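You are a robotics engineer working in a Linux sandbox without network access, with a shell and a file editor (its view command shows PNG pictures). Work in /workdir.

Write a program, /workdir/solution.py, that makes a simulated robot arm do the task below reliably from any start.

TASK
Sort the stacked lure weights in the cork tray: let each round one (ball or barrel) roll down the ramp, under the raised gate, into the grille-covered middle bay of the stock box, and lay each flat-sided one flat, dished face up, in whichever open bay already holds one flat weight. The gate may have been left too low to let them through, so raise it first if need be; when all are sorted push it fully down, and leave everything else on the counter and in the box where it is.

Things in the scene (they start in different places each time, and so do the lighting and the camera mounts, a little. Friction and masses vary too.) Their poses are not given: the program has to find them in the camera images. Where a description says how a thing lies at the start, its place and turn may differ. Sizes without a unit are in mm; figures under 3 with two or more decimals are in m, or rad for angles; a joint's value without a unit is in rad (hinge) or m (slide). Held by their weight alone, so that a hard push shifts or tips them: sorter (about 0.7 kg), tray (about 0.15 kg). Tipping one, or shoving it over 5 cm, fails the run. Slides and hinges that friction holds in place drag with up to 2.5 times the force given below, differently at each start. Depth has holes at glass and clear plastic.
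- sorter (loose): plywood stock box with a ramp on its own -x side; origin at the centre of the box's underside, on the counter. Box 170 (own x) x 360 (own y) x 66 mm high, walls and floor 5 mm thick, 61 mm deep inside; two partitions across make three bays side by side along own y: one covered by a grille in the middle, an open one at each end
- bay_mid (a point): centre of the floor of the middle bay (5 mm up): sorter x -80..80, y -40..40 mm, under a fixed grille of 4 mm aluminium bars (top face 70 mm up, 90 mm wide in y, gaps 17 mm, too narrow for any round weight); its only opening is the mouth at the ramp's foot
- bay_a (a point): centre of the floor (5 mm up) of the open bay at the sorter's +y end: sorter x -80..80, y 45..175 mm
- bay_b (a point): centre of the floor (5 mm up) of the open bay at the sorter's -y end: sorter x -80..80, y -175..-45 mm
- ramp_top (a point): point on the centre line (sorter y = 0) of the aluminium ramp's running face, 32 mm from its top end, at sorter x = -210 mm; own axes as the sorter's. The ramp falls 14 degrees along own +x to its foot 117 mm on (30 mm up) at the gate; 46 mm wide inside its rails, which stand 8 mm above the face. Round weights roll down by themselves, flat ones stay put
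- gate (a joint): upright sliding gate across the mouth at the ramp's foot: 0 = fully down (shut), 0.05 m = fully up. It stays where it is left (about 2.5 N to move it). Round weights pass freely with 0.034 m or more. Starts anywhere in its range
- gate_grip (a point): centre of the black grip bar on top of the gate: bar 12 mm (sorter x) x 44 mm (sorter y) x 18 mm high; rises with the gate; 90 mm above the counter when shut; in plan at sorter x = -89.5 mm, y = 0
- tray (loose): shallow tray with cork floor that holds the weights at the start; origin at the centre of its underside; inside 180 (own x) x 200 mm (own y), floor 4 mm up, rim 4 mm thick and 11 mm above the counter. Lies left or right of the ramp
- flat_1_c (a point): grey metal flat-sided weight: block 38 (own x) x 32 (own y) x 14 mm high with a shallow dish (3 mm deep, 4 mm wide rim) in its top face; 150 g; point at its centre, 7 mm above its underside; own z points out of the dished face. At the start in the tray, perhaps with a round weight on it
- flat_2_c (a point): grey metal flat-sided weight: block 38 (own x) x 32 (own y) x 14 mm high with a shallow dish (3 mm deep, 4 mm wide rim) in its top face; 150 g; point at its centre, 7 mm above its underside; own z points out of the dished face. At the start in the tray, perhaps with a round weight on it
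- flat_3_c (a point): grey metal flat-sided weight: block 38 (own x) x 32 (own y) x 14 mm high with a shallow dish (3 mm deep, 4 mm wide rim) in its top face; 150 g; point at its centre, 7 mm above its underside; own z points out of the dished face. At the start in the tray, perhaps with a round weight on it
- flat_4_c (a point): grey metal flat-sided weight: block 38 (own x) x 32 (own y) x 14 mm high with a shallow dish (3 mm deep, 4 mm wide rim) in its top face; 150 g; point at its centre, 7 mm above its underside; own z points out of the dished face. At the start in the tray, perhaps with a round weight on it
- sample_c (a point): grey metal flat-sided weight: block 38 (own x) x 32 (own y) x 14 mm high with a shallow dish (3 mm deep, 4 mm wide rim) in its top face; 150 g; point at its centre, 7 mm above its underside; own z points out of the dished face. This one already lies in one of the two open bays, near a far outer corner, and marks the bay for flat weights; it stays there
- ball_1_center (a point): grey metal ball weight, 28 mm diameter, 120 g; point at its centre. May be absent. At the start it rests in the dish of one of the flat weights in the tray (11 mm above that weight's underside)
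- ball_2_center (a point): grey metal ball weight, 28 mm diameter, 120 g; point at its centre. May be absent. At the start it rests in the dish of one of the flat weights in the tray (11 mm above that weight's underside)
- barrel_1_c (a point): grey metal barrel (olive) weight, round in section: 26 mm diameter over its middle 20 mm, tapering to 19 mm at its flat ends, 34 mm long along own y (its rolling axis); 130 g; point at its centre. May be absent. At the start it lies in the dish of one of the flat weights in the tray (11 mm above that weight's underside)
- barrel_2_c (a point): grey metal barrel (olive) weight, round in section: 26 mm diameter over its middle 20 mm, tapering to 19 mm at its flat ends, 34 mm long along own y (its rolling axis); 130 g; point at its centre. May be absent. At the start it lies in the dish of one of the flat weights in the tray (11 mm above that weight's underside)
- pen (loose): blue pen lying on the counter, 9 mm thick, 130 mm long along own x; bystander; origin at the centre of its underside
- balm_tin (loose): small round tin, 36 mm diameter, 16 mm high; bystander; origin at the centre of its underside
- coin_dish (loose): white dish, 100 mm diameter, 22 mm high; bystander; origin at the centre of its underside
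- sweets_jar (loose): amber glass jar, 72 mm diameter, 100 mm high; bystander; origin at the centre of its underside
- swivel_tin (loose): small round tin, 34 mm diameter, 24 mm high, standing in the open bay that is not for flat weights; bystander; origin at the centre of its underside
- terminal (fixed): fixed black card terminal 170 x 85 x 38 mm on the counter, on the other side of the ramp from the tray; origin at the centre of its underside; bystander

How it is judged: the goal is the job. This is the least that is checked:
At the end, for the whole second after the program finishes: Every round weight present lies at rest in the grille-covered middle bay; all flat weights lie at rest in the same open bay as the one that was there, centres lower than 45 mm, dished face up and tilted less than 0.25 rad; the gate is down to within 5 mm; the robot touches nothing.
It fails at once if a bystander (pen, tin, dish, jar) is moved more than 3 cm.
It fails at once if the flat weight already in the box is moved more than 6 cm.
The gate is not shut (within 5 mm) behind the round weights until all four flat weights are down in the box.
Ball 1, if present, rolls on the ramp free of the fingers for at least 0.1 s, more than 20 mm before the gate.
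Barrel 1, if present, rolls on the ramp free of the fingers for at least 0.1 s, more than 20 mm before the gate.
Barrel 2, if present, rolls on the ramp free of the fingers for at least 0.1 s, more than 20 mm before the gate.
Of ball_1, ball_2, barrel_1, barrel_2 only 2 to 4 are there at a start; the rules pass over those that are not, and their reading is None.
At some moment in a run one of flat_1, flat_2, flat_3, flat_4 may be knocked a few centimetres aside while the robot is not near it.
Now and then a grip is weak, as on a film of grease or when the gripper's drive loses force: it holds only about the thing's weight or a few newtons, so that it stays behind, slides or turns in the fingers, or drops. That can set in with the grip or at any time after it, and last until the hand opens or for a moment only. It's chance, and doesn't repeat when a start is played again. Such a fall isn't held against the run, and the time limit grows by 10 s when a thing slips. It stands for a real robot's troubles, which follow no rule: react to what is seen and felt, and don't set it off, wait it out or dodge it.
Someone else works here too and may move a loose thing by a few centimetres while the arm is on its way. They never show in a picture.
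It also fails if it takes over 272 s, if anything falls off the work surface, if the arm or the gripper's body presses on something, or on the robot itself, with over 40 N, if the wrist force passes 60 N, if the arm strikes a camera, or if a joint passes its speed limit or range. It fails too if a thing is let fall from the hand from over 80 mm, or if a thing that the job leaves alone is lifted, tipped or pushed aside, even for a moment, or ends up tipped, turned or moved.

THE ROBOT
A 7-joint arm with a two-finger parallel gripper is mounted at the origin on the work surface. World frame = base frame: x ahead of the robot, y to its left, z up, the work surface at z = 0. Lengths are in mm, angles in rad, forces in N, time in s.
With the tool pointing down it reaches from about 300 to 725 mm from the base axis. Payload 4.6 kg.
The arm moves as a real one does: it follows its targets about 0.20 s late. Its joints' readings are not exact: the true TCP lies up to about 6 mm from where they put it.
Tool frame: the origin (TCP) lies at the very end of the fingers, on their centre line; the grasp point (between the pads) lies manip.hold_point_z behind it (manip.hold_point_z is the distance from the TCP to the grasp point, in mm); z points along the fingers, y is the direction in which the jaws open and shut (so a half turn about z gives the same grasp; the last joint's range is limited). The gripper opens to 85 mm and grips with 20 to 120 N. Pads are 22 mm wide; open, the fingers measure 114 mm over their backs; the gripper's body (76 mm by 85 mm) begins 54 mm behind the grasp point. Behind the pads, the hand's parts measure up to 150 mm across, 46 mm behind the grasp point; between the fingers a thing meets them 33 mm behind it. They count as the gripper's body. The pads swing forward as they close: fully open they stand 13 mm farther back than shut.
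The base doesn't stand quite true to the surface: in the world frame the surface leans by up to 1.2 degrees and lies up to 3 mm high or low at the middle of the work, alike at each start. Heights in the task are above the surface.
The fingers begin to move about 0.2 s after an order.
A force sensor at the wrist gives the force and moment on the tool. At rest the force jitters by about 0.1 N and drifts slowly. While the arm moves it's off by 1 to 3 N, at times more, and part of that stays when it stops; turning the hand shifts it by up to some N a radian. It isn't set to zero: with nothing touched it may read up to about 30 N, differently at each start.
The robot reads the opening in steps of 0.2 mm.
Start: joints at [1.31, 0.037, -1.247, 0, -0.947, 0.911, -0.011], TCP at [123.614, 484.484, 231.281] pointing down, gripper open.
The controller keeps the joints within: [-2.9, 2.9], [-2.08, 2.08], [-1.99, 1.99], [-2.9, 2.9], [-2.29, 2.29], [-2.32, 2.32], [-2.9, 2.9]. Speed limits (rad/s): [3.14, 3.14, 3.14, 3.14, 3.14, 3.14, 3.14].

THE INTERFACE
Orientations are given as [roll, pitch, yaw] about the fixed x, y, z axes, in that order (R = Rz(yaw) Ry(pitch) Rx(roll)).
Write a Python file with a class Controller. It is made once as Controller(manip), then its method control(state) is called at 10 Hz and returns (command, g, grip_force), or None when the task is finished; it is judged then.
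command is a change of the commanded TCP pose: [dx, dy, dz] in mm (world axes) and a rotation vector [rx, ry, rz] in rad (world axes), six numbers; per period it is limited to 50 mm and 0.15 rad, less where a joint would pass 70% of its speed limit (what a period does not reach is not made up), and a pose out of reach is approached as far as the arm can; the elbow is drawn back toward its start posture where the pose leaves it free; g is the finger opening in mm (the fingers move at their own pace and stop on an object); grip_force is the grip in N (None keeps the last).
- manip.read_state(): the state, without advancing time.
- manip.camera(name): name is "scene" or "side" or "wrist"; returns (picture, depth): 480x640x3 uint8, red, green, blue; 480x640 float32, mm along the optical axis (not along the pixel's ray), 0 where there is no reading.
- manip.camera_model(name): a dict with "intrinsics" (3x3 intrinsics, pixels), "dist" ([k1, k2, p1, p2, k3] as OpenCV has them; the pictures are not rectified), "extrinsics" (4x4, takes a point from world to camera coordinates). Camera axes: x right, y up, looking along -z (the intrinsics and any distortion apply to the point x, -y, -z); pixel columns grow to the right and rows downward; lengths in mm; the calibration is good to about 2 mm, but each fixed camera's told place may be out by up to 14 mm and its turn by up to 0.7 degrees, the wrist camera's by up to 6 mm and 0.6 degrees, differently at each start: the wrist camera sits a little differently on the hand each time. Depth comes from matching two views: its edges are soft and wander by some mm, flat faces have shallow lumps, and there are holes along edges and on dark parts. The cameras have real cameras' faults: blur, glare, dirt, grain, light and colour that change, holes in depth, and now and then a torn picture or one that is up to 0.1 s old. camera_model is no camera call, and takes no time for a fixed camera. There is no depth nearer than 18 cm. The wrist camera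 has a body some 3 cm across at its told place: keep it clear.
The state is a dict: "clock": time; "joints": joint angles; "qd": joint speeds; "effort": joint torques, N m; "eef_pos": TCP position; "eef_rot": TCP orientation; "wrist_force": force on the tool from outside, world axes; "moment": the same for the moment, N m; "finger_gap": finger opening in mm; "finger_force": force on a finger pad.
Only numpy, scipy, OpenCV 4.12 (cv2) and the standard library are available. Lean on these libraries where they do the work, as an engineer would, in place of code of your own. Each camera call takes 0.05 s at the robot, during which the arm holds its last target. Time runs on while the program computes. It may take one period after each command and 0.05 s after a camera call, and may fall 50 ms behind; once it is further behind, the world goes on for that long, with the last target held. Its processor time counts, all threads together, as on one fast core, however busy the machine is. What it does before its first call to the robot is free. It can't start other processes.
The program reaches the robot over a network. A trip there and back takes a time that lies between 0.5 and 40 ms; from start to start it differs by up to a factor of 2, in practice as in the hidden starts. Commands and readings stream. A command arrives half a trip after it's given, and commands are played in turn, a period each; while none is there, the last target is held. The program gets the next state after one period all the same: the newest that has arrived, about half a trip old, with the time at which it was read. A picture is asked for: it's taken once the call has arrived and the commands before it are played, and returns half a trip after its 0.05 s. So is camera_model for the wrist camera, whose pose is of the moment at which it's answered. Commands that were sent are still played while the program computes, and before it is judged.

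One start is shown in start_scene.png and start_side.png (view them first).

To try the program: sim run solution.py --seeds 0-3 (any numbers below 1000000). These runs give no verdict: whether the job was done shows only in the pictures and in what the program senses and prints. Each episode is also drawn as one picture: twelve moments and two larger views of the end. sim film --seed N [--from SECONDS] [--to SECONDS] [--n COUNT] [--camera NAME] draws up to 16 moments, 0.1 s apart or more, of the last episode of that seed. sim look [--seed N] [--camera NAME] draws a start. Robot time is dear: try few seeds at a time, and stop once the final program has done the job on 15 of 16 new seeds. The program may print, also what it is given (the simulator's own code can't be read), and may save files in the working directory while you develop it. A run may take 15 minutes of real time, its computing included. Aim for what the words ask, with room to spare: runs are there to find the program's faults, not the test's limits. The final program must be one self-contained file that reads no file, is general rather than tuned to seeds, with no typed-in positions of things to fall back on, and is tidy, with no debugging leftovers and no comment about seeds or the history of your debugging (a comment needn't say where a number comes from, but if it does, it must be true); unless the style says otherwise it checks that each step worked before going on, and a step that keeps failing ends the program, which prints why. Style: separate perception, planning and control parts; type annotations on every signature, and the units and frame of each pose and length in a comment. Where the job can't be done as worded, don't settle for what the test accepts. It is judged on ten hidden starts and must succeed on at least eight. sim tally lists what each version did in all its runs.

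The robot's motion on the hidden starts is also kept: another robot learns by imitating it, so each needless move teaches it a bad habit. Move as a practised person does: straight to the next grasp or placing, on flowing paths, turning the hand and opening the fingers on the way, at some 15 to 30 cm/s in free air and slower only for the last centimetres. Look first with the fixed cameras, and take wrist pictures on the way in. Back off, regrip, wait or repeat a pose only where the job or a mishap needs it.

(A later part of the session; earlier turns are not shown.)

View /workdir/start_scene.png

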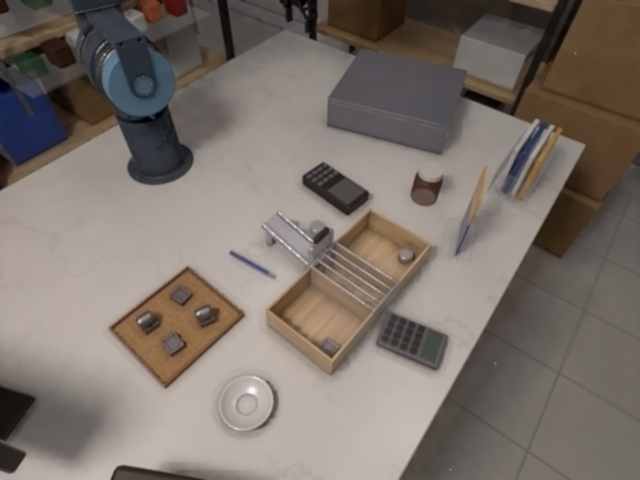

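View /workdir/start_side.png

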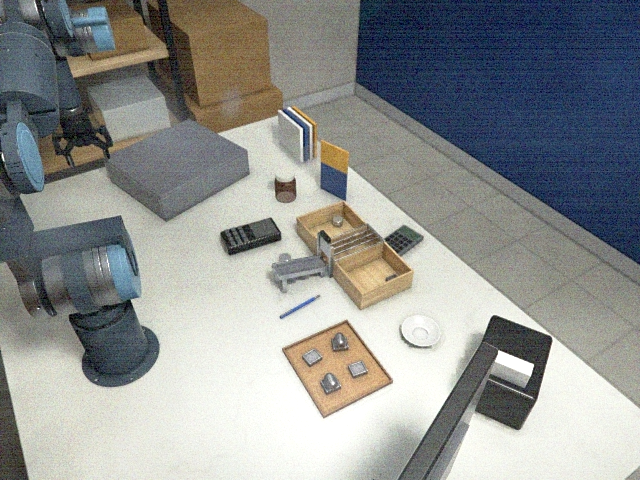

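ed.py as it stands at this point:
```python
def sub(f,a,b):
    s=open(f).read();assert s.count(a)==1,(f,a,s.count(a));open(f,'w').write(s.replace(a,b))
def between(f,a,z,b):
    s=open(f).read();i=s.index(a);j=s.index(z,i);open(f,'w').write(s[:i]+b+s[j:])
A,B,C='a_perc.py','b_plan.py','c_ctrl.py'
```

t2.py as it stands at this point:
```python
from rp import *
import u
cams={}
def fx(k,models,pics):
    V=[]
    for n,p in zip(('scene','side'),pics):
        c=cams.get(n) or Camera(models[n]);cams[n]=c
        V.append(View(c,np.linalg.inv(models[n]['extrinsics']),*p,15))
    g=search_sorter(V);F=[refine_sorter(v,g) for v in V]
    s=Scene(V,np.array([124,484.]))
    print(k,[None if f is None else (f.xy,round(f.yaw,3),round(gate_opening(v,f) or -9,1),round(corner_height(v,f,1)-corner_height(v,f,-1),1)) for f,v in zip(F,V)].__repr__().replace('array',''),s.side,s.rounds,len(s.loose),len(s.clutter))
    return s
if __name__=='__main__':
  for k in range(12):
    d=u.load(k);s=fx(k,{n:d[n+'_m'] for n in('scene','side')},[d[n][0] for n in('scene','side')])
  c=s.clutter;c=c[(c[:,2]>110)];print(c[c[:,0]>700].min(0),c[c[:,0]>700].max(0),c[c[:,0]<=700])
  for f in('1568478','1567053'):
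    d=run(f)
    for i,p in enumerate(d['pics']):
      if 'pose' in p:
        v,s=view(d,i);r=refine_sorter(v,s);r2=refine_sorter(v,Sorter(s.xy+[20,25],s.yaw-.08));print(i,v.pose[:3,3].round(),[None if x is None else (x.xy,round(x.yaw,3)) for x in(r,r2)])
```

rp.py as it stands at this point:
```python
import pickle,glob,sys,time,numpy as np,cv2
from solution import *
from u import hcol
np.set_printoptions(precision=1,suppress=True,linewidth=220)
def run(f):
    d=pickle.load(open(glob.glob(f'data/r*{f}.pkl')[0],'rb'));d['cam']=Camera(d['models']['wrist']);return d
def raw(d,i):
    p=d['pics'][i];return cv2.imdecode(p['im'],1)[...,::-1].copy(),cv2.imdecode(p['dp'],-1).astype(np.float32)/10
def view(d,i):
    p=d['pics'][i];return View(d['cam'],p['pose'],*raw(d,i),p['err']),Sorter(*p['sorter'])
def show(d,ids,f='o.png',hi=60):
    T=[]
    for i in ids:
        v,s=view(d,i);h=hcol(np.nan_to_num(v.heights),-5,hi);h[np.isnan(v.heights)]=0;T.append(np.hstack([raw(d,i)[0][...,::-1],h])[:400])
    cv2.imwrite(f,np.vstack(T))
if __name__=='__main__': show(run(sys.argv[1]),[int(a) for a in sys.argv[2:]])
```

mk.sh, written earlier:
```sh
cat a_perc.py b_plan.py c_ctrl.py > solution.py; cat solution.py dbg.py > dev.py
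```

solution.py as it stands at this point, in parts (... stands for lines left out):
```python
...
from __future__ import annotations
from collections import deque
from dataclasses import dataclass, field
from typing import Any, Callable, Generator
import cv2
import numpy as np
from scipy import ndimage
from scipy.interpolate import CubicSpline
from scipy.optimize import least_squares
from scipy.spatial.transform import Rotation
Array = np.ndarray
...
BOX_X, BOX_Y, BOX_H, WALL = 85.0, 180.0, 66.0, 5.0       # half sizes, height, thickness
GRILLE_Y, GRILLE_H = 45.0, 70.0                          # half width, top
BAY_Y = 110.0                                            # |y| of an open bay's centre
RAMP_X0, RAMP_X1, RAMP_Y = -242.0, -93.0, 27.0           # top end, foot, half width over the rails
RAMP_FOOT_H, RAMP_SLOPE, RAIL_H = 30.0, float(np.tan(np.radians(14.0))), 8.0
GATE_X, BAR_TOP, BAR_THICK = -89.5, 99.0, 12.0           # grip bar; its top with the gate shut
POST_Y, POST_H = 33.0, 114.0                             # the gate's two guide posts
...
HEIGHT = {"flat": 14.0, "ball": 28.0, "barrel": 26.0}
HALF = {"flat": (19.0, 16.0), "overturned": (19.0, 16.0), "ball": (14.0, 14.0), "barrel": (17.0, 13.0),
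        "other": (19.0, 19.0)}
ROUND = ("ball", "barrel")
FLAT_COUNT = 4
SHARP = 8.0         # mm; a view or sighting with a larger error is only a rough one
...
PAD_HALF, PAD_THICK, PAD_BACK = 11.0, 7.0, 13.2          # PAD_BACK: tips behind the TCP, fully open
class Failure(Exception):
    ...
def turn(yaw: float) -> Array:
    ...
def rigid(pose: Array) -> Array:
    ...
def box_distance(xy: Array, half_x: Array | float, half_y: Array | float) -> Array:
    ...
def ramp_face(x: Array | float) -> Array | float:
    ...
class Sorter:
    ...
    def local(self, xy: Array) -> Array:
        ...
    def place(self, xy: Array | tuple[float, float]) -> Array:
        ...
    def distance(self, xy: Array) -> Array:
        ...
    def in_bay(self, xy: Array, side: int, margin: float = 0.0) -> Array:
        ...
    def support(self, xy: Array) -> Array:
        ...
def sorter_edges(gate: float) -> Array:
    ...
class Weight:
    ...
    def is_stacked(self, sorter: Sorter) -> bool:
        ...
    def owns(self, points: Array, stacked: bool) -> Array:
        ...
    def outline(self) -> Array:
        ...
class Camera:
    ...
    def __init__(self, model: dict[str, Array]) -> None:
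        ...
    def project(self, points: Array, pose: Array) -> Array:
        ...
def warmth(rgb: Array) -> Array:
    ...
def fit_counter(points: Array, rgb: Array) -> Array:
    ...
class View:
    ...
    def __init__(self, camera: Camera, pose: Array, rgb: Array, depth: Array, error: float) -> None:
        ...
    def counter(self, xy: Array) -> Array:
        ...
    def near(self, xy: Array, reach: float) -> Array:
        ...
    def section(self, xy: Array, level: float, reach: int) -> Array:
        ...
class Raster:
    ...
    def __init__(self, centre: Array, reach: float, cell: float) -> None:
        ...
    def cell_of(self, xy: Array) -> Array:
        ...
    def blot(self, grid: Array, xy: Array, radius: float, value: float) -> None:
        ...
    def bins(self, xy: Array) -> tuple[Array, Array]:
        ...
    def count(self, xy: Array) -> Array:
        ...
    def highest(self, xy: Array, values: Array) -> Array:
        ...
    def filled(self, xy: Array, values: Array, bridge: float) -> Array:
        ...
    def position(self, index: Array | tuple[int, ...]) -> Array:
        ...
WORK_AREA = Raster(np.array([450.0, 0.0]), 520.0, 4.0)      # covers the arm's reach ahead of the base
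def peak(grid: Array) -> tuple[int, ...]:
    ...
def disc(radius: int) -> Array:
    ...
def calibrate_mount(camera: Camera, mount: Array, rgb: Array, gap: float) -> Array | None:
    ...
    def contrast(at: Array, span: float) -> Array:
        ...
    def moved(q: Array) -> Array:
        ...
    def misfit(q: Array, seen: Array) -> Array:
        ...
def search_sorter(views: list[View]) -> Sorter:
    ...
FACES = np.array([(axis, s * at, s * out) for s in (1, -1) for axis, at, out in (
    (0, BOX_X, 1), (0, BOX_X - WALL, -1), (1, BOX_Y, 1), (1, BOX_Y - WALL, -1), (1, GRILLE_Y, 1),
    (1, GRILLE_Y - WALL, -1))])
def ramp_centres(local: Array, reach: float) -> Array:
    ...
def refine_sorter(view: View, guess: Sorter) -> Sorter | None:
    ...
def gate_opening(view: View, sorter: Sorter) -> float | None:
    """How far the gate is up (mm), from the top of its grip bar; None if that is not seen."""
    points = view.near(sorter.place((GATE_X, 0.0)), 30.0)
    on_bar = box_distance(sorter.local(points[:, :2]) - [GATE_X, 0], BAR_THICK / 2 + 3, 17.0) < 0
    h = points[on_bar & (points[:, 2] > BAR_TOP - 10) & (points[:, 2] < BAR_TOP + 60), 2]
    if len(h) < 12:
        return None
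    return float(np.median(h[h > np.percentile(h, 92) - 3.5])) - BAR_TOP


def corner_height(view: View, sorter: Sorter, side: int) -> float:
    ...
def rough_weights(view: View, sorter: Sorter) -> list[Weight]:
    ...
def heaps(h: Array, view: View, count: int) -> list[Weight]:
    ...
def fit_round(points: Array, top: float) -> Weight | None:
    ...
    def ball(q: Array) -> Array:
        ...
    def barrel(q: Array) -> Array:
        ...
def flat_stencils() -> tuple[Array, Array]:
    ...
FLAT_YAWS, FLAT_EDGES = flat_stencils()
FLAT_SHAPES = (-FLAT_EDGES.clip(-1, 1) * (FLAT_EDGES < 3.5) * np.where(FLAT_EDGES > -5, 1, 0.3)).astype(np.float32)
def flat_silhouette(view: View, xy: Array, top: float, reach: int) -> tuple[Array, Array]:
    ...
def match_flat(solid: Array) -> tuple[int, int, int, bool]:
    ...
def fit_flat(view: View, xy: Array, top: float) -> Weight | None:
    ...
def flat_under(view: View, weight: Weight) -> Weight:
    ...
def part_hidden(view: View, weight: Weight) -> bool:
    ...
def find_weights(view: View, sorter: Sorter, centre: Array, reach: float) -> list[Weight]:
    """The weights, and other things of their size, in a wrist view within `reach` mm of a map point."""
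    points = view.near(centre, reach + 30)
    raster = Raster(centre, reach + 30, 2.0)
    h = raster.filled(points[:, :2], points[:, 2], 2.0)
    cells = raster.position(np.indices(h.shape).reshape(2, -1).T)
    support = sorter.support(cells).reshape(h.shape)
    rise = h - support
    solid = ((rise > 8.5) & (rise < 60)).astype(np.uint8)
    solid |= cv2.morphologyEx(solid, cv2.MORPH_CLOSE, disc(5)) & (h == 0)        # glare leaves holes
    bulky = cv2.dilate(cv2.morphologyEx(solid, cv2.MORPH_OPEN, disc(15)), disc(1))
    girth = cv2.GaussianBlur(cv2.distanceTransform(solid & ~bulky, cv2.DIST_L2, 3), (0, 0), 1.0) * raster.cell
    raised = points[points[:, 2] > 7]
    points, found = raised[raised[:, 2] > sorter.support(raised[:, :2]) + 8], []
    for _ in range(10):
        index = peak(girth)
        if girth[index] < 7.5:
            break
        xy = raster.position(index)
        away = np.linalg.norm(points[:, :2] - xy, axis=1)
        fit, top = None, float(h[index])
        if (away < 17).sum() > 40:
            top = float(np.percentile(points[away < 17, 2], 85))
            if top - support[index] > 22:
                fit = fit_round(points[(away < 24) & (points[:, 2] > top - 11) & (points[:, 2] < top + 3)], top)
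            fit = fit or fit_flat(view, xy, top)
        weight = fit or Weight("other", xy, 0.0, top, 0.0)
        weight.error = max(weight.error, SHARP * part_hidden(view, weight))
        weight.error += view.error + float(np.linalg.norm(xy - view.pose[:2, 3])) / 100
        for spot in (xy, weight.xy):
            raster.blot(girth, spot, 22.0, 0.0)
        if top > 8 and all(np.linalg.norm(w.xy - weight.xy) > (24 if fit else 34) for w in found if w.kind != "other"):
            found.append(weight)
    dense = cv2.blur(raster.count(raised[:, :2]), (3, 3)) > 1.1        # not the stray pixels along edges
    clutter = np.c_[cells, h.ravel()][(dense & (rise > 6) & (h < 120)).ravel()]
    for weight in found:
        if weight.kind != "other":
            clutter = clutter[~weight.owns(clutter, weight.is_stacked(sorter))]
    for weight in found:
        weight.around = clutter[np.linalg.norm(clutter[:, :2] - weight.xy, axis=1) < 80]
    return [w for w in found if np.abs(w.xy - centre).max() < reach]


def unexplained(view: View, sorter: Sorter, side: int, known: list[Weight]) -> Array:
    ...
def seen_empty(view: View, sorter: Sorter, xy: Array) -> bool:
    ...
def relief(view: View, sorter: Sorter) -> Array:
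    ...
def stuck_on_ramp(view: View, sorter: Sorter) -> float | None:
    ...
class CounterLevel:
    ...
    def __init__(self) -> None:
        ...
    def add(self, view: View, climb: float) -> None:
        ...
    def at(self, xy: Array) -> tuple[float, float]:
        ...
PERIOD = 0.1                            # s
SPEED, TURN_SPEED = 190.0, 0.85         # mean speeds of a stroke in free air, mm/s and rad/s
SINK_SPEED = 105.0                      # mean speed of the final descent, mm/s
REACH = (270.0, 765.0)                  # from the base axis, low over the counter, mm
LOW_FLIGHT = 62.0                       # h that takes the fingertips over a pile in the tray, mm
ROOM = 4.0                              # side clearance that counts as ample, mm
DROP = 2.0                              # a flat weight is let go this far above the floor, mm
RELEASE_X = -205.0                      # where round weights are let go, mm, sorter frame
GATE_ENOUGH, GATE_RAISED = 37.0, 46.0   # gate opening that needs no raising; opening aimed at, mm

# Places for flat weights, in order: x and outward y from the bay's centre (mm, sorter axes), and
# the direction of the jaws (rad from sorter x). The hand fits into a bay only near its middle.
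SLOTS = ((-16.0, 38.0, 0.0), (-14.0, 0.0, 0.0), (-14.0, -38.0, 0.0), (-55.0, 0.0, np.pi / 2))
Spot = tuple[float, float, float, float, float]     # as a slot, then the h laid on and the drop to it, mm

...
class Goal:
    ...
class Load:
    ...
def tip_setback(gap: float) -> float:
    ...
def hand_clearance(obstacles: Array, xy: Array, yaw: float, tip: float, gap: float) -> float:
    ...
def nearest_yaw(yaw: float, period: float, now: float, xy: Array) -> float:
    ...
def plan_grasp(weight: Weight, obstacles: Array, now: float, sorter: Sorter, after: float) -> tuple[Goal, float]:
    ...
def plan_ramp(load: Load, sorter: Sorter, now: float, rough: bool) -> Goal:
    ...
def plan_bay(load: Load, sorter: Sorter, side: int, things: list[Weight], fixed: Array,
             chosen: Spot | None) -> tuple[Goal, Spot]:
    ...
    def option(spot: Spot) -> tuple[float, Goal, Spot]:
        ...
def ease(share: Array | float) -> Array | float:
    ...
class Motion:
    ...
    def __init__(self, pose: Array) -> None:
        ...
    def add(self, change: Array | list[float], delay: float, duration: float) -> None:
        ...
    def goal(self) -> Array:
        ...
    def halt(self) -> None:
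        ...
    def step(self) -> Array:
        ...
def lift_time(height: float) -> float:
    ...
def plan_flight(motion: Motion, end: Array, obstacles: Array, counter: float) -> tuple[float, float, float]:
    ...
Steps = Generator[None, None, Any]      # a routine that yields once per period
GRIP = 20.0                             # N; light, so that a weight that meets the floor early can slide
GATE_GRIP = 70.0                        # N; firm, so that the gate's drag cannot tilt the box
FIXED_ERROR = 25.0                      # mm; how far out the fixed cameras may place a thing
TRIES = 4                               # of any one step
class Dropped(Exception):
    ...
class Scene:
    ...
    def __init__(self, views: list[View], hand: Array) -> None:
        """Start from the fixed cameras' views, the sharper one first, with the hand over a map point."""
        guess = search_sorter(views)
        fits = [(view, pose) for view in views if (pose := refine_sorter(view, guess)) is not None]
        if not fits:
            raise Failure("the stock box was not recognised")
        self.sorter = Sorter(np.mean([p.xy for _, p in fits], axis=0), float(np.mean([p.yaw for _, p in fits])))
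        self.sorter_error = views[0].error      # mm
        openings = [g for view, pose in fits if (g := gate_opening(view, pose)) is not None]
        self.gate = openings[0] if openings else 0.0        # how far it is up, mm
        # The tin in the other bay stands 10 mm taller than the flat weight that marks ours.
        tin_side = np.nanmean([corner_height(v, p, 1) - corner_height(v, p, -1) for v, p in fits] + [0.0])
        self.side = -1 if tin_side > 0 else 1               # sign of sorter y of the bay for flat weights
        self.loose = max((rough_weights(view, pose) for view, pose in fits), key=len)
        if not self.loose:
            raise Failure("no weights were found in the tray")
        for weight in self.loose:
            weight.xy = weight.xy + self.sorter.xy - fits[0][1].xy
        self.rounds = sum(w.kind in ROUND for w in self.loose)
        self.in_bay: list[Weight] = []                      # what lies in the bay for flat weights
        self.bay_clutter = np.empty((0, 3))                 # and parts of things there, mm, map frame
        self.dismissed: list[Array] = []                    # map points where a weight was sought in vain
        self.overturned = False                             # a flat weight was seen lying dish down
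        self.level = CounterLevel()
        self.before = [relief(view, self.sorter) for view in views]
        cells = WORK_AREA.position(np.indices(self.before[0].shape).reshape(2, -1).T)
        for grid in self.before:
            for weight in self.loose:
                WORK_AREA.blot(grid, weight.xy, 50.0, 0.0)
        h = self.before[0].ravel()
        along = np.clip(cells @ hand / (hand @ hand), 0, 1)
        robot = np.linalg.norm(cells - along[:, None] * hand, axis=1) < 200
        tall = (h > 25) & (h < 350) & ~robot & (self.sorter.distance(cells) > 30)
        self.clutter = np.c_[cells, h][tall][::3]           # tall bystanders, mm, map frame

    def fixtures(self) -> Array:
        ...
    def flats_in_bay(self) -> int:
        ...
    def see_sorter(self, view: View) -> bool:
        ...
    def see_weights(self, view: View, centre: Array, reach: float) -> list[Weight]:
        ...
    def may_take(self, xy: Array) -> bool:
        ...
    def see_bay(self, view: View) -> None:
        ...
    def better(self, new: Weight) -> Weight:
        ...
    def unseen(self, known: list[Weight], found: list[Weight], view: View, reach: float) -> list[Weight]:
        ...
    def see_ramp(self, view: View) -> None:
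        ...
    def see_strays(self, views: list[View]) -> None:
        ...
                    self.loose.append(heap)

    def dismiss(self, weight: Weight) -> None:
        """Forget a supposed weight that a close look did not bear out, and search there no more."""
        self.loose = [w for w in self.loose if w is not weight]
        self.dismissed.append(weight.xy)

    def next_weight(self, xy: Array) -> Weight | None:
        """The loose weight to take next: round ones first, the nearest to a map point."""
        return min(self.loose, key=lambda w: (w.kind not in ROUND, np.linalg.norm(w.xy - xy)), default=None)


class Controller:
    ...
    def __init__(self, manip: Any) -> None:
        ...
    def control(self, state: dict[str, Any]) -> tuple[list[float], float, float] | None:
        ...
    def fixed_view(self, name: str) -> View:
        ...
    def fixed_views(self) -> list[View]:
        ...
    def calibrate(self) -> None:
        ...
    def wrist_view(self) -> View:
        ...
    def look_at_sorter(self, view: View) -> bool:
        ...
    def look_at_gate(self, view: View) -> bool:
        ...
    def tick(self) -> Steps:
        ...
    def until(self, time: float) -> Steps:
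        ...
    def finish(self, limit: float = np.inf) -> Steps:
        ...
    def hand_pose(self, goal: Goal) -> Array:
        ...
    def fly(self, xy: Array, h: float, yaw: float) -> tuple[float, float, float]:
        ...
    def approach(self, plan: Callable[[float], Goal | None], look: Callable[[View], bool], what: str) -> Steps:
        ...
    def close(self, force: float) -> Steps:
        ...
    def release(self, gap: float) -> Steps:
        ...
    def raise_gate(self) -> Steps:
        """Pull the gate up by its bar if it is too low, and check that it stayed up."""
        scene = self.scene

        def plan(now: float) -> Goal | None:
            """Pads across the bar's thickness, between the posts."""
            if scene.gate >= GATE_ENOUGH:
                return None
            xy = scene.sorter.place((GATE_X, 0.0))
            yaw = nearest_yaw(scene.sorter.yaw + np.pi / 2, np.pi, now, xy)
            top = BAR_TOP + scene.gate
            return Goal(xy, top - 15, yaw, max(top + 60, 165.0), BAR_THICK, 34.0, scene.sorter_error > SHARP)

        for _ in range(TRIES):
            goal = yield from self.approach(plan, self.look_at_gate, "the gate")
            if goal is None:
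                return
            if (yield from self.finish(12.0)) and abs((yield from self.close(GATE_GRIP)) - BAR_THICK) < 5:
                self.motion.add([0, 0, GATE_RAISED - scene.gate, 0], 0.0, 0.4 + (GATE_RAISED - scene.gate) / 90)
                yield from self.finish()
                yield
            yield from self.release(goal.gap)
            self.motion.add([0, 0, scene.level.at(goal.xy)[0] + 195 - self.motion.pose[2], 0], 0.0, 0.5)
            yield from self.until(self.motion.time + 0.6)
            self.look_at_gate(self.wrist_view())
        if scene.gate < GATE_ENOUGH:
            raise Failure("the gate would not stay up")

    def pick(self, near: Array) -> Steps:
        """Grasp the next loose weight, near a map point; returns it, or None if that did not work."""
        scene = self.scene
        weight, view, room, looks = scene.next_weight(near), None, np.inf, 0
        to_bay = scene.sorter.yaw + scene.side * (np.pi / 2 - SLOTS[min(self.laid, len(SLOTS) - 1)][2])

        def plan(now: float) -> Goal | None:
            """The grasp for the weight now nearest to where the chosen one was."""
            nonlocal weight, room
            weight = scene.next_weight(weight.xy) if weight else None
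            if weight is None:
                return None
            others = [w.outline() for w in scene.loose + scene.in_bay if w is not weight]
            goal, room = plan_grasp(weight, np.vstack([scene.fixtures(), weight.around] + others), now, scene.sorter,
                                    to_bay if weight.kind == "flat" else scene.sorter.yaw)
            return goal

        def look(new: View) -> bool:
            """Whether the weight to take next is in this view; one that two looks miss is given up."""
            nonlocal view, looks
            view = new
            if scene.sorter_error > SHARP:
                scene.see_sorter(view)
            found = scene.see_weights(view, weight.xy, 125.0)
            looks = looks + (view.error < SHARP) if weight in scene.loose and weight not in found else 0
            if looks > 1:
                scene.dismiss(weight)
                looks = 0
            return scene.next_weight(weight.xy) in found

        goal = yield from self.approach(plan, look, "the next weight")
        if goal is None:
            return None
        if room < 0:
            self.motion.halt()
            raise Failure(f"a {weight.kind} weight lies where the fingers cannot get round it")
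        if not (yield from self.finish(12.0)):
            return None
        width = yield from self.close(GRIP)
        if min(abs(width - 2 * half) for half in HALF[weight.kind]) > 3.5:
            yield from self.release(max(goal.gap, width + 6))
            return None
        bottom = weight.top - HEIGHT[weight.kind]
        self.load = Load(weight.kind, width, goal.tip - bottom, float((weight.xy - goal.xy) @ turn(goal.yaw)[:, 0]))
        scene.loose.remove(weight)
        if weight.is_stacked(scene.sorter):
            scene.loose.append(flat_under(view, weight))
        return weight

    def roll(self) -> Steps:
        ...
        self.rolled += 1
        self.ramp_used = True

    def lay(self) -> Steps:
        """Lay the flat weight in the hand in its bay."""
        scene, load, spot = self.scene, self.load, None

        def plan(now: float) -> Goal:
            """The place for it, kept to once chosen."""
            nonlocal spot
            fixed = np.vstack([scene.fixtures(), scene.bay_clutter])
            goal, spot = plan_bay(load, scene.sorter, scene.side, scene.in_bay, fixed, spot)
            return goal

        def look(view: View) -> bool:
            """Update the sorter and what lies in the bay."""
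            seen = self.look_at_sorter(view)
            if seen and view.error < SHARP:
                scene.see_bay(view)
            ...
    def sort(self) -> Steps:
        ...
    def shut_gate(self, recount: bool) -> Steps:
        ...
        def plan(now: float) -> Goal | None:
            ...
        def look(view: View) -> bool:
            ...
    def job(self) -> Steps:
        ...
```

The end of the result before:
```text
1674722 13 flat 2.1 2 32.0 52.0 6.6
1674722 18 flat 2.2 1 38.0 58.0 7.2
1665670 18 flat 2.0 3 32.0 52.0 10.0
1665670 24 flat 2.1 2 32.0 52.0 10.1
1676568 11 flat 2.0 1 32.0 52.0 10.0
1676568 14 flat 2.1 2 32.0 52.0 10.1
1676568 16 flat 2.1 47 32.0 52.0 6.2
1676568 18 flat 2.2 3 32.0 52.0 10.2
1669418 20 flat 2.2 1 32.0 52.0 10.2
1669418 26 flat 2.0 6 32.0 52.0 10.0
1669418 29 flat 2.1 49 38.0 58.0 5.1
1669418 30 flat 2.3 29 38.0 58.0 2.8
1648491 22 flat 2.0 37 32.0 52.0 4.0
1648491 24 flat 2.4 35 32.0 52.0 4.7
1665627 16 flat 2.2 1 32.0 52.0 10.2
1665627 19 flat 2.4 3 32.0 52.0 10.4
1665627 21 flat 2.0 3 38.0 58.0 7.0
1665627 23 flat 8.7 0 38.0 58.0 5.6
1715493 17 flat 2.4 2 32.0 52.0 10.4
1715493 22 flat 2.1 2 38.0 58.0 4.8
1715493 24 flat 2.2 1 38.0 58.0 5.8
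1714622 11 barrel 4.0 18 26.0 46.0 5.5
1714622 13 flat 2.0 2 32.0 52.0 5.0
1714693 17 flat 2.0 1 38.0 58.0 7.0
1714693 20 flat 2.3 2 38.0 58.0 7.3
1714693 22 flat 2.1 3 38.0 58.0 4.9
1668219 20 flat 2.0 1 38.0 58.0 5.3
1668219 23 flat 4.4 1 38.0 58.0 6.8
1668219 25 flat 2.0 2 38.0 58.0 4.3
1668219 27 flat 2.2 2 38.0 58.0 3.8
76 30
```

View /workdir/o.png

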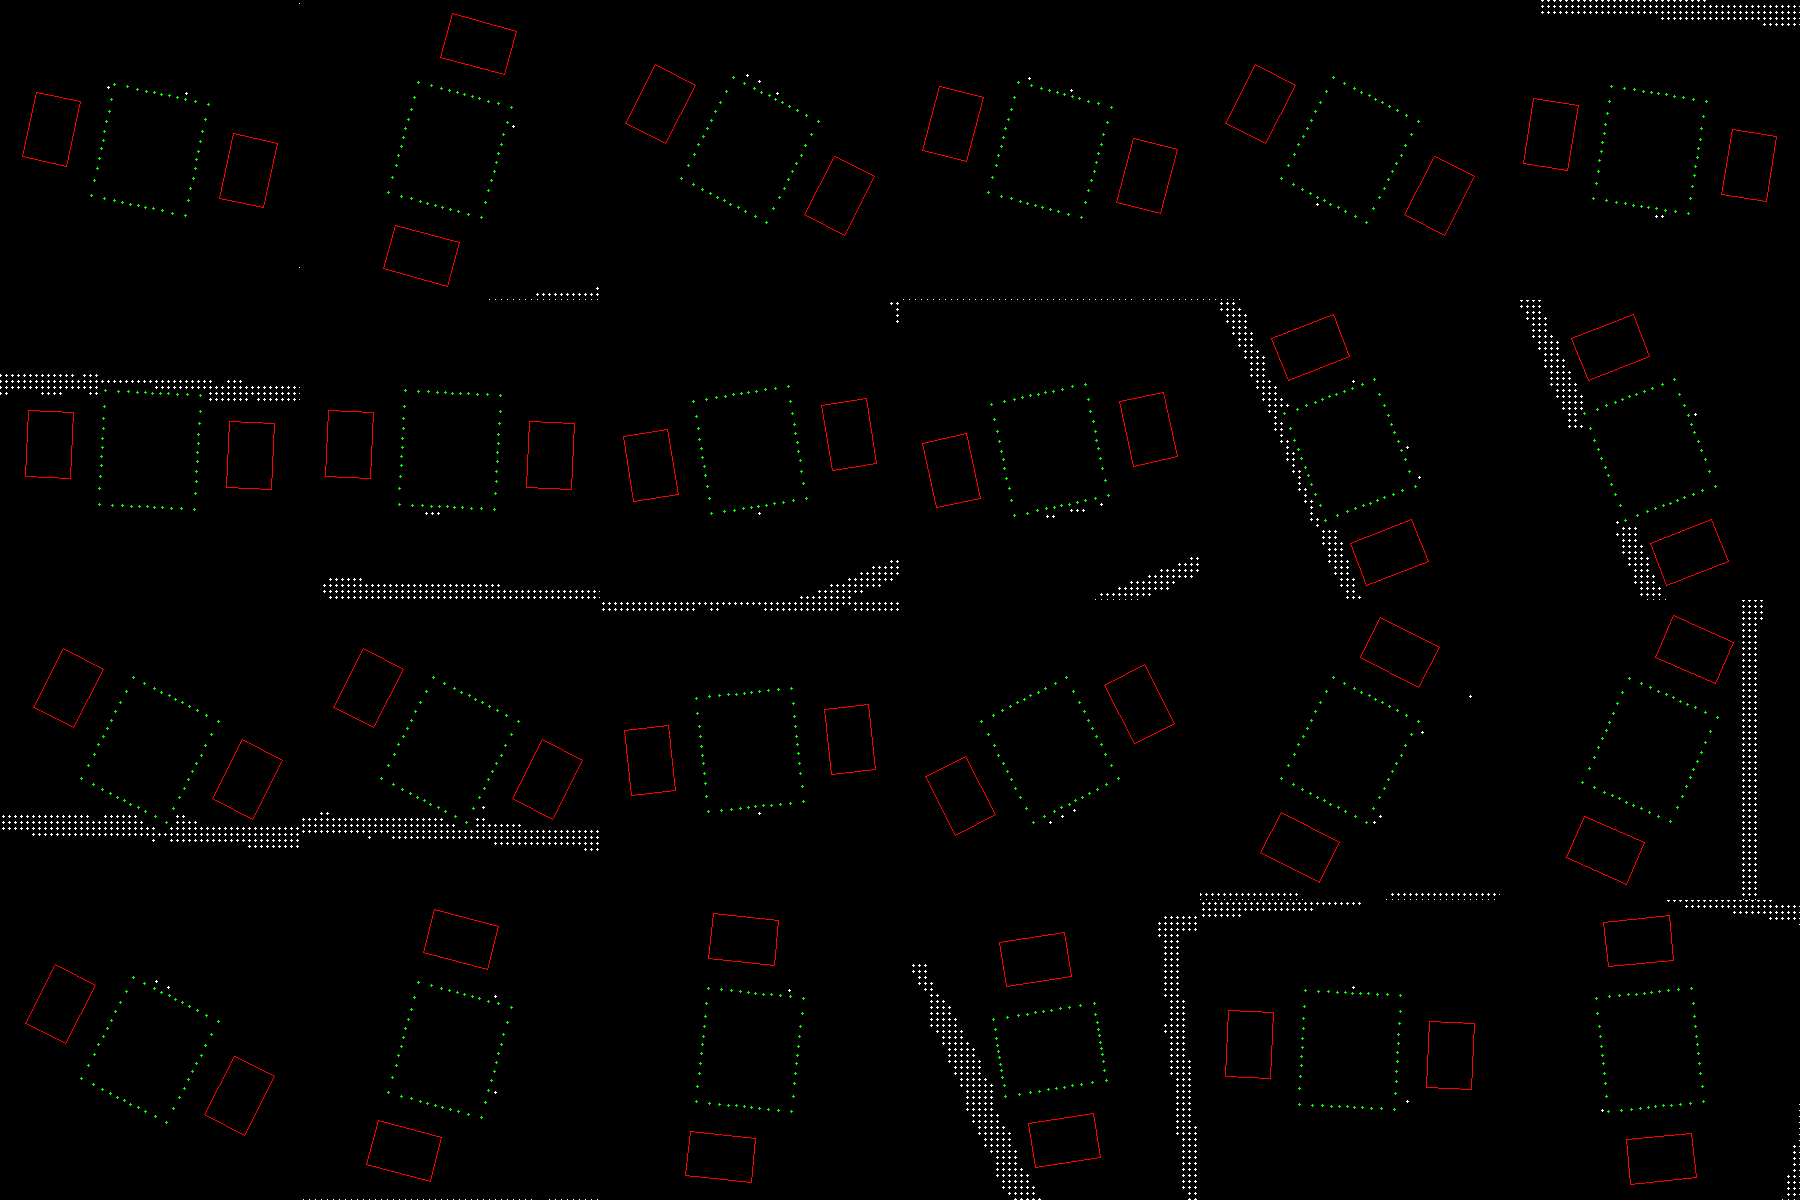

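```bash
cd /workdir; python3 - <<'E'
from ed import *
between(A,"    clutter = np.c_[cells, h.ravel()][(dense","    for weight in found:\n        weight.around",'''    cluttered = dense & (rise > 6) & (h < 120)
    tops = np.c_[cells, h.ravel()].reshape(*h.shape, 3)
    for weight in found:
        if weight.kind != "other":
            cluttered[cluttered] = ~weight.owns(tops[cluttered], weight.is_stacked(sorter))
    parts = ndimage.label(cluttered, np.ones((3, 3)))[0]
    clutter = tops[cluttered & (np.bincount(parts.ravel())[parts] > 12)]
''')
E
sh mk.sh; python3 t5.py; sed -n '/^def find_weights/,/^def unexpl/p' solution.py
```

View /workdir/o.png

```text
1676568 16 flat 2.1 47 32.0 52.0 6.2
1669418 29 flat 2.1 46 38.0 58.0 2.9
1669418 30 flat 2.4 28 38.0 58.0 2.8
1648491 22 flat 2.0 37 32.0 52.0 4.0
1648491 24 flat 2.5 34 32.0 52.0 4.7
1665627 23 flat 8.7 0 38.0 58.0 5.6
1714622 11 barrel 4.0 18 26.0 46.0 5.5
76 7
def find_weights(view: View, sorter: Sorter, centre: Array, reach: float) -> list[Weight]:
    """The weights, and other things of their size, in a wrist view within `reach` mm of a map point."""
    points = view.near(centre, reach + 30)
    raster = Raster(centre, reach + 30, 2.0)
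    h = raster.filled(points[:, :2], points[:, 2], 2.0)
    cells = raster.position(np.indices(h.shape).reshape(2, -1).T)
    support = sorter.support(cells).reshape(h.shape)
    rise = h - support
    solid = ((rise > 8.5) & (rise < 60)).astype(np.uint8)
    solid |= cv2.morphologyEx(solid, cv2.MORPH_CLOSE, disc(5)) & (h == 0)        # glare leaves holes
    bulky = cv2.dilate(cv2.morphologyEx(solid, cv2.MORPH_OPEN, disc(15)), disc(1))
    girth = cv2.GaussianBlur(cv2.distanceTransform(solid & ~bulky, cv2.DIST_L2, 3), (0, 0), 1.0) * raster.cell
    raised = points[points[:, 2] > 7]
    points, found = raised[raised[:, 2] > sorter.support(raised[:, :2]) + 8], []
    for _ in range(10):
        index = peak(girth)
        if girth[index] < 7.5:
            break
        xy = raster.position(index)
        away = np.linalg.norm(points[:, :2] - xy, axis=1)
        fit, top = None, float(h[index])
        if (away < 17).sum() > 40:
            top = float(np.percentile(points[away < 17, 2], 85))
            if top - support[index] > 22:
                fit = fit_round(points[(away < 24) & (points[:, 2] > top - 11) & (points[:, 2] < top + 3)], top)
            fit = fit or fit_flat(view, xy, top)
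        weight = fit or Weight("other", xy, 0.0, top, 0.0)
        weight.error = max(weight.error, SHARP * part_hidden(view, weight))
        weight.error += view.error + float(np.linalg.norm(xy - view.pose[:2, 3])) / 100
        for spot in (xy, weight.xy):
            raster.blot(girth, spot, 22.0, 0.0)
        if top > 8 and all(np.linalg.norm(w.xy - weight.xy) > (24 if fit else 34) for w in found if w.kind != "other"):
            found.append(weight)
    dense = cv2.blur(raster.count(raised[:, :2]), (3, 3)) > 1.1        # not the stray pixels along edges
    cluttered = dense & (rise > 6) & (h < 120)
    tops = np.c_[cells, h.ravel()].reshape(*h.shape, 3)
    for weight in found:
        if weight.kind != "other":
            cluttered[cluttered] = ~weight.owns(tops[cluttered], weight.is_stacked(sorter))
    parts = ndimage.label(cluttered, np.ones((3, 3)))[0]
    clutter = tops[cluttered & (np.bincount(parts.ravel())[parts] > 12)]
    for weight in found:
        weight.around = clutter[np.linalg.norm(clutter[:, :2] - weight.xy, axis=1) < 80]
    return [w for w in found if np.abs(w.xy - centre).max() < reach]


def unexplained(view: View, sorter: Sorter, side: int, known: list[Weight]) -> Array:
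```

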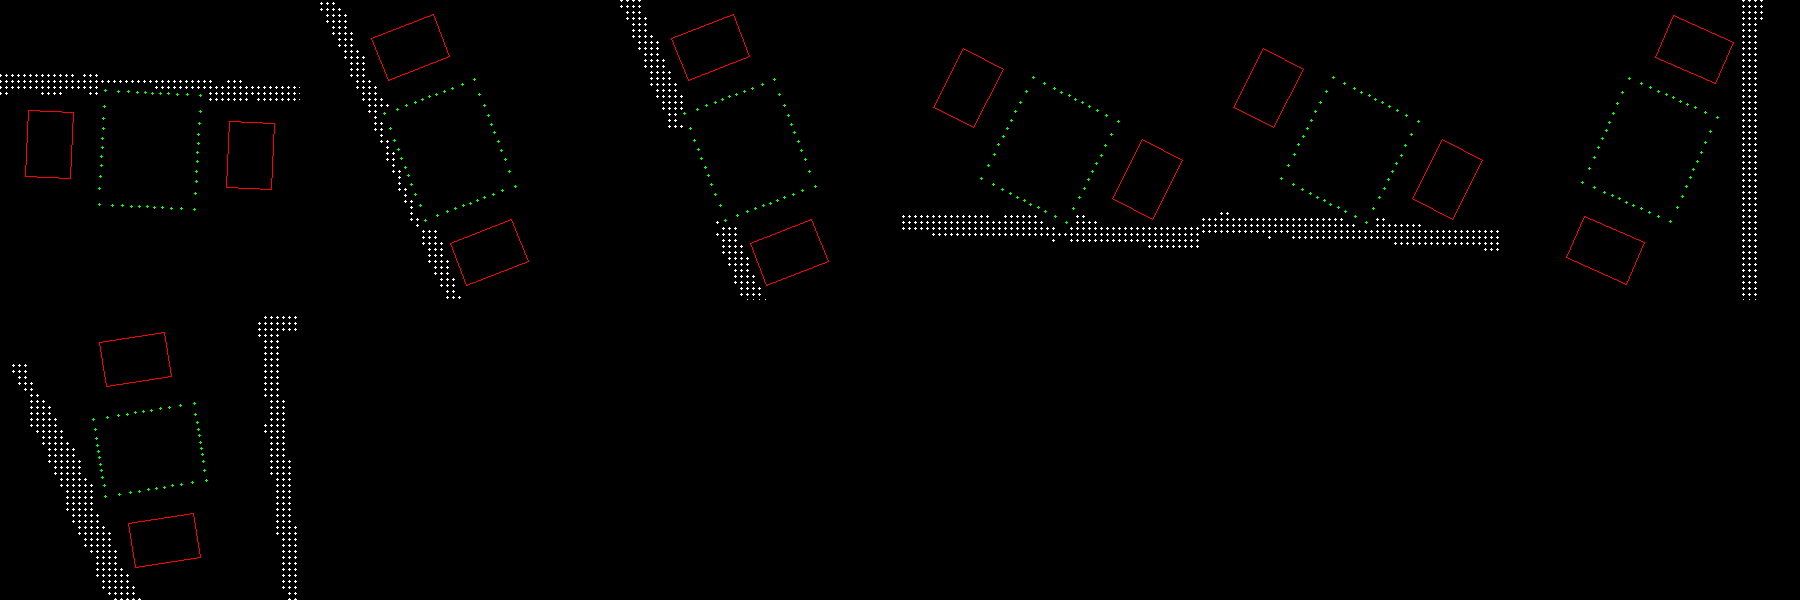

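```bash
cd /workdir; python3 - <<'E'
from ed import *
sub(A,'''        if weight.kind != "other":
            cluttered[cluttered] = ~weight.owns(tops[cluttered], weight.is_stacked(sorter))
''','''        if weight.kind in HEIGHT:
            cluttered[cluttered] = ~weight.owns(tops[cluttered], False)
''')
sub(A,'''        weight.around = clutter[np.linalg.norm(clutter[:, :2] - weight.xy, axis=1) < 80]
''','''        weight.around = clutter[np.linalg.norm(clutter[:, :2] - weight.xy, axis=1) < 80]
        if weight.is_stacked(sorter):
            weight.around = weight.around[~weight.owns(weight.around, True)]
''')
sub(A,'''    if len(h) < 12:
        return None
    return float(np.median(h[h > np.percentile(h, 92) - 3.5])) - BAR_TOP
''','''    if not len(h):
        return None
    h = h[h > np.percentile(h, 92) - 3.5]
    distance = np.linalg.norm(view.pose[:3, 3] - [*sorter.place((GATE_X, 0.0)), np.median(h)])
    full = BAR_THICK * 34 * (view.camera.matrix[0, 0] / distance) ** 2     # pixels that this part of the top covers
    return float(np.median(h)) - BAR_TOP if len(h) > 0.2 * full else None
''')
sub(C,"openings[0] if openings else 0.0        # how far it is up, mm","openings[0] if openings else GATE_ENOUGH - 1    # how far it is up, mm; if unseen, look")
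sub(C,'''            top = BAR_TOP + scene.gate
            return Goal(xy, top - 15, yaw, max(top + 60, 165.0), BAR_THICK, 34.0, scene.sorter_error > SHARP)''','''            return Goal(xy, BAR_TOP + scene.gate - 15, yaw, GATE_VIEW, BAR_THICK, 34.0, scene.sorter_error > SHARP)''')
sub(C,"[0] + 195 - self","[0] + GATE_VIEW - self")
sub(B,"GATE_ENOUGH, GATE_RAISED =","GATE_VIEW = 198.0                       # h from which the wrist camera has depth on a raised gate, mm\nGATE_ENOUGH, GATE_RAISED =")
sub(C,'''            raise Failure(f"a {weight.kind} weight lies where the fingers cannot get round it")
''','''            if all(scene.is_boxed_in(w) for w in scene.loose):
                raise Failure(f"a {weight.kind} weight lies where the fingers cannot get round it")
            scene.boxed_in.append(weight.xy)
            return None
''')
sub(C,"if room < 0:\n            self.motion.halt()","if room < 0.5:\n            self.motion.halt()")
sub(C,'''        """The loose weight to take next: round ones first, the nearest to a map point."""
        return min(self.loose, key=lambda w: (w.kind not in ROUND, np.linalg.norm(w.xy - xy)), default=None)
''','''        """The loose weight to take next: boxed-in ones last, round ones first, the nearest to a map point."""
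        return min(self.loose, default=None,
                   key=lambda w: (self.is_boxed_in(w), w.kind not in ROUND, np.linalg.norm(w.xy - xy)))
''')
sub(C,'''    def next_weight(''','''    def is_boxed_in(self, weight: Weight) -> bool:
        """Whether the fingers had no room round this weight when it was last tried."""
        return any(np.linalg.norm(weight.xy - xy) < 8 for xy in self.boxed_in)

    def next_weight(''')
sub(C,"        self.overturned = False","        self.boxed_in: list[Array] = []                     # and where one could not be grasped\n        self.overturned = False")
sub(C,'''        goal = yield from self.approach(
            lambda now: plan_ramp(self.load, scene.sorter, now, scene.sorter_error > SHARP), self.look_at_sorter, "the ramp")
''','''
        def plan(now: float) -> Goal:
            """Just over the ramp near its top."""
            return plan_ramp(self.load, scene.sorter, now, scene.sorter_error > SHARP)

        goal = yield from self.approach(plan, self.look_at_sorter, "the ramp")
''')
E
sh mk.sh; python3 t2.py | head -12 | cut -c1-150; python3 t5.py; python3 - <<'E'
from rp import *
for f in '1668219 1665627 1665670 1669418 1674722 1674349 1676568 1680495 1646526 1648491 1644029 1644273'.split():
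    d=run(f);i=[k for k,p in enumerate(d['pics']) if 'pose' in p];v,s=view(d,i[-1]);L=d['log'][-25:];z=min(L,key=lambda l:l[0]['eef_pos'][2])[0]['eef_pos']
    f0=d['log'][-1][0]['wrist_force'][2]
    print(f,'contact h %.1f'%(z[2]-v.counter(z[:2])),'F %.0f'%max(l[0]['wrist_force'][2]-f0 for l in L),gate_opening(v,s),gate_opening(*view(d,i[-2])))
E
(cat dev.py; sed 's/__PLAN__/{2:0.65,6:2.4}/' drop.py) > devd.py; sim run devd.py --seeds 9-9
```

```text
0 [(([631.9, -27.1]), -0.073, 39.2, 9.3), (([630.5, -22.1]), -0.061, 35.0, 5.0)] -1 4 4 812
1 [(([676.3,   0.6]), 0.065, 41.6, -11.9), (([674.6,  -8.7]), 0.06, 38.4, -9.7)] 1 2 4 807
2 [(([ 619.7, -102.6]), -0.06, 37.5, -10.1), (([637.9, -99.5]), -0.052, 33.4, -8.4)] 1 4 4 821
3 [(([654.6,  -9.1]), 0.017, 29.8, -10.6), (([663.3, -15. ]), 0.007, 26.2, -9.5)] 1 3 4 875
4 [(([625.3,  70.7]), -0.05, 46.2, 10.0), (([628.4,  71.3]), -0.052, 43.5, 6.4)] -1 2 4 759
5 [(([670. , -77.6]), -0.023, 12.3, -11.3), (([667.2, -69.2]), -0.019, 6.2, -9.5)] 1 2 4 829
6 [(([671.6,  -7.5]), -0.01, 2.6, 9.6), (([681. ,  -2.5]), -0.024, 1.4, 2.2)] -1 4 4 747
7 [(([625.2,  22.9]), -0.041, 18.2, 10.3), (([624.6,  30.3]), -0.036, 16.5, 1.5)] -1 3 4 767
8 [(([653.9,  38. ]), 0.041, 22.6, -12.2), (([639. ,  27.7]), 0.03, 19.6, -5.8)] 1 3 4 918
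9 [(([667.7,  -9.8]), 0.038, 1.6, 9.2), (([663.6,   0.6]), 0.045, 1.2, 5.1)] -1 4 4 706
10 [(([643.1, -71.2]), -0.056, 37.0, -10.6), (([633.5, -62.9]), -0.044, 33.0, -9.5)] 1 2 4 730
11 [(([622.6, -88.5]), -0.062, 15.0, -11.8), (([634. , -77.1]), -0.057, 14.6, -11.1)] 1 2 4 835
1676568 16 flat 2.1 47 32.0 52.0 6.2
1669418 29 flat 2.1 46 38.0 58.0 2.9
1669418 30 flat 2.4 28 38.0 58.0 2.8
1648491 22 flat 2.0 37 32.0 52.0 4.0
1648491 24 flat 2.5 34 32.0 52.0 4.7
1665627 23 flat 8.7 0 38.0 58.0 5.6
1714622 11 barrel 4.0 18 26.0 46.0 5.5
76 7
1668219 contact h 100.7 F 16 -0.38950347900390625 44.96394348144531
1665627 contact h 101.6 F 18 -0.1754608154296875 45.15156555175781
1665670 contact h 101.5 F 18 -0.2292327880859375 45.087890625
1669418 contact h 101.6 F 16 -0.37926483154296875 44.98921203613281
1674722 contact h 100.2 F 17 -0.66619873046875 36.15235900878906
1674349 contact h 101.3 F 16 -0.3344879150390625 44.6771240234375
1676568 contact h 99.2 F 15 -0.1596221923828125 37.045013427734375
1680495 contact h 99.9 F 16 -0.5900421142578125 44.868896484375
1646526 contact h 99.5 F 19 -0.7969512939453125 37.349212646484375
1648491 contact h 100.2 F 15 -0.6016693115234375 44.581634521484375
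1644029 contact h 100.7 F 15 -0.38948822021484375 48.25642395019531
1644273 contact h 101.0 F 16 -0.26842498779296875 44.82769775390625
seed 9: ran (77.69 s, 1.69 s of it while the program computed)
  peaks (forces smoothed over 0.04 s; joint_speed as a share of its limit): {'wrist_N': 21.87, 'joint_speed': 0.55}; upsets: ['flat_4 knocked at 39.2 s']
  printed:
    forced drop barrel 16.9167 [500.9 210.5  95.2]
    A barrel weight slipped from the fingers; looking for it.
    forced drop flat 44.075 [ 645.3 -136.   147.8]
    A flat weight slipped from the fingers; looking for it.
    Gate shut. 4 of 4 round weights were let go on the ramp; 4 of 4 flat weights were counted in their bay.
    LOG data/r1745742.pkl
seed 9 drawn, picture: /workdir/pics/film_42_9.png
1 run
```

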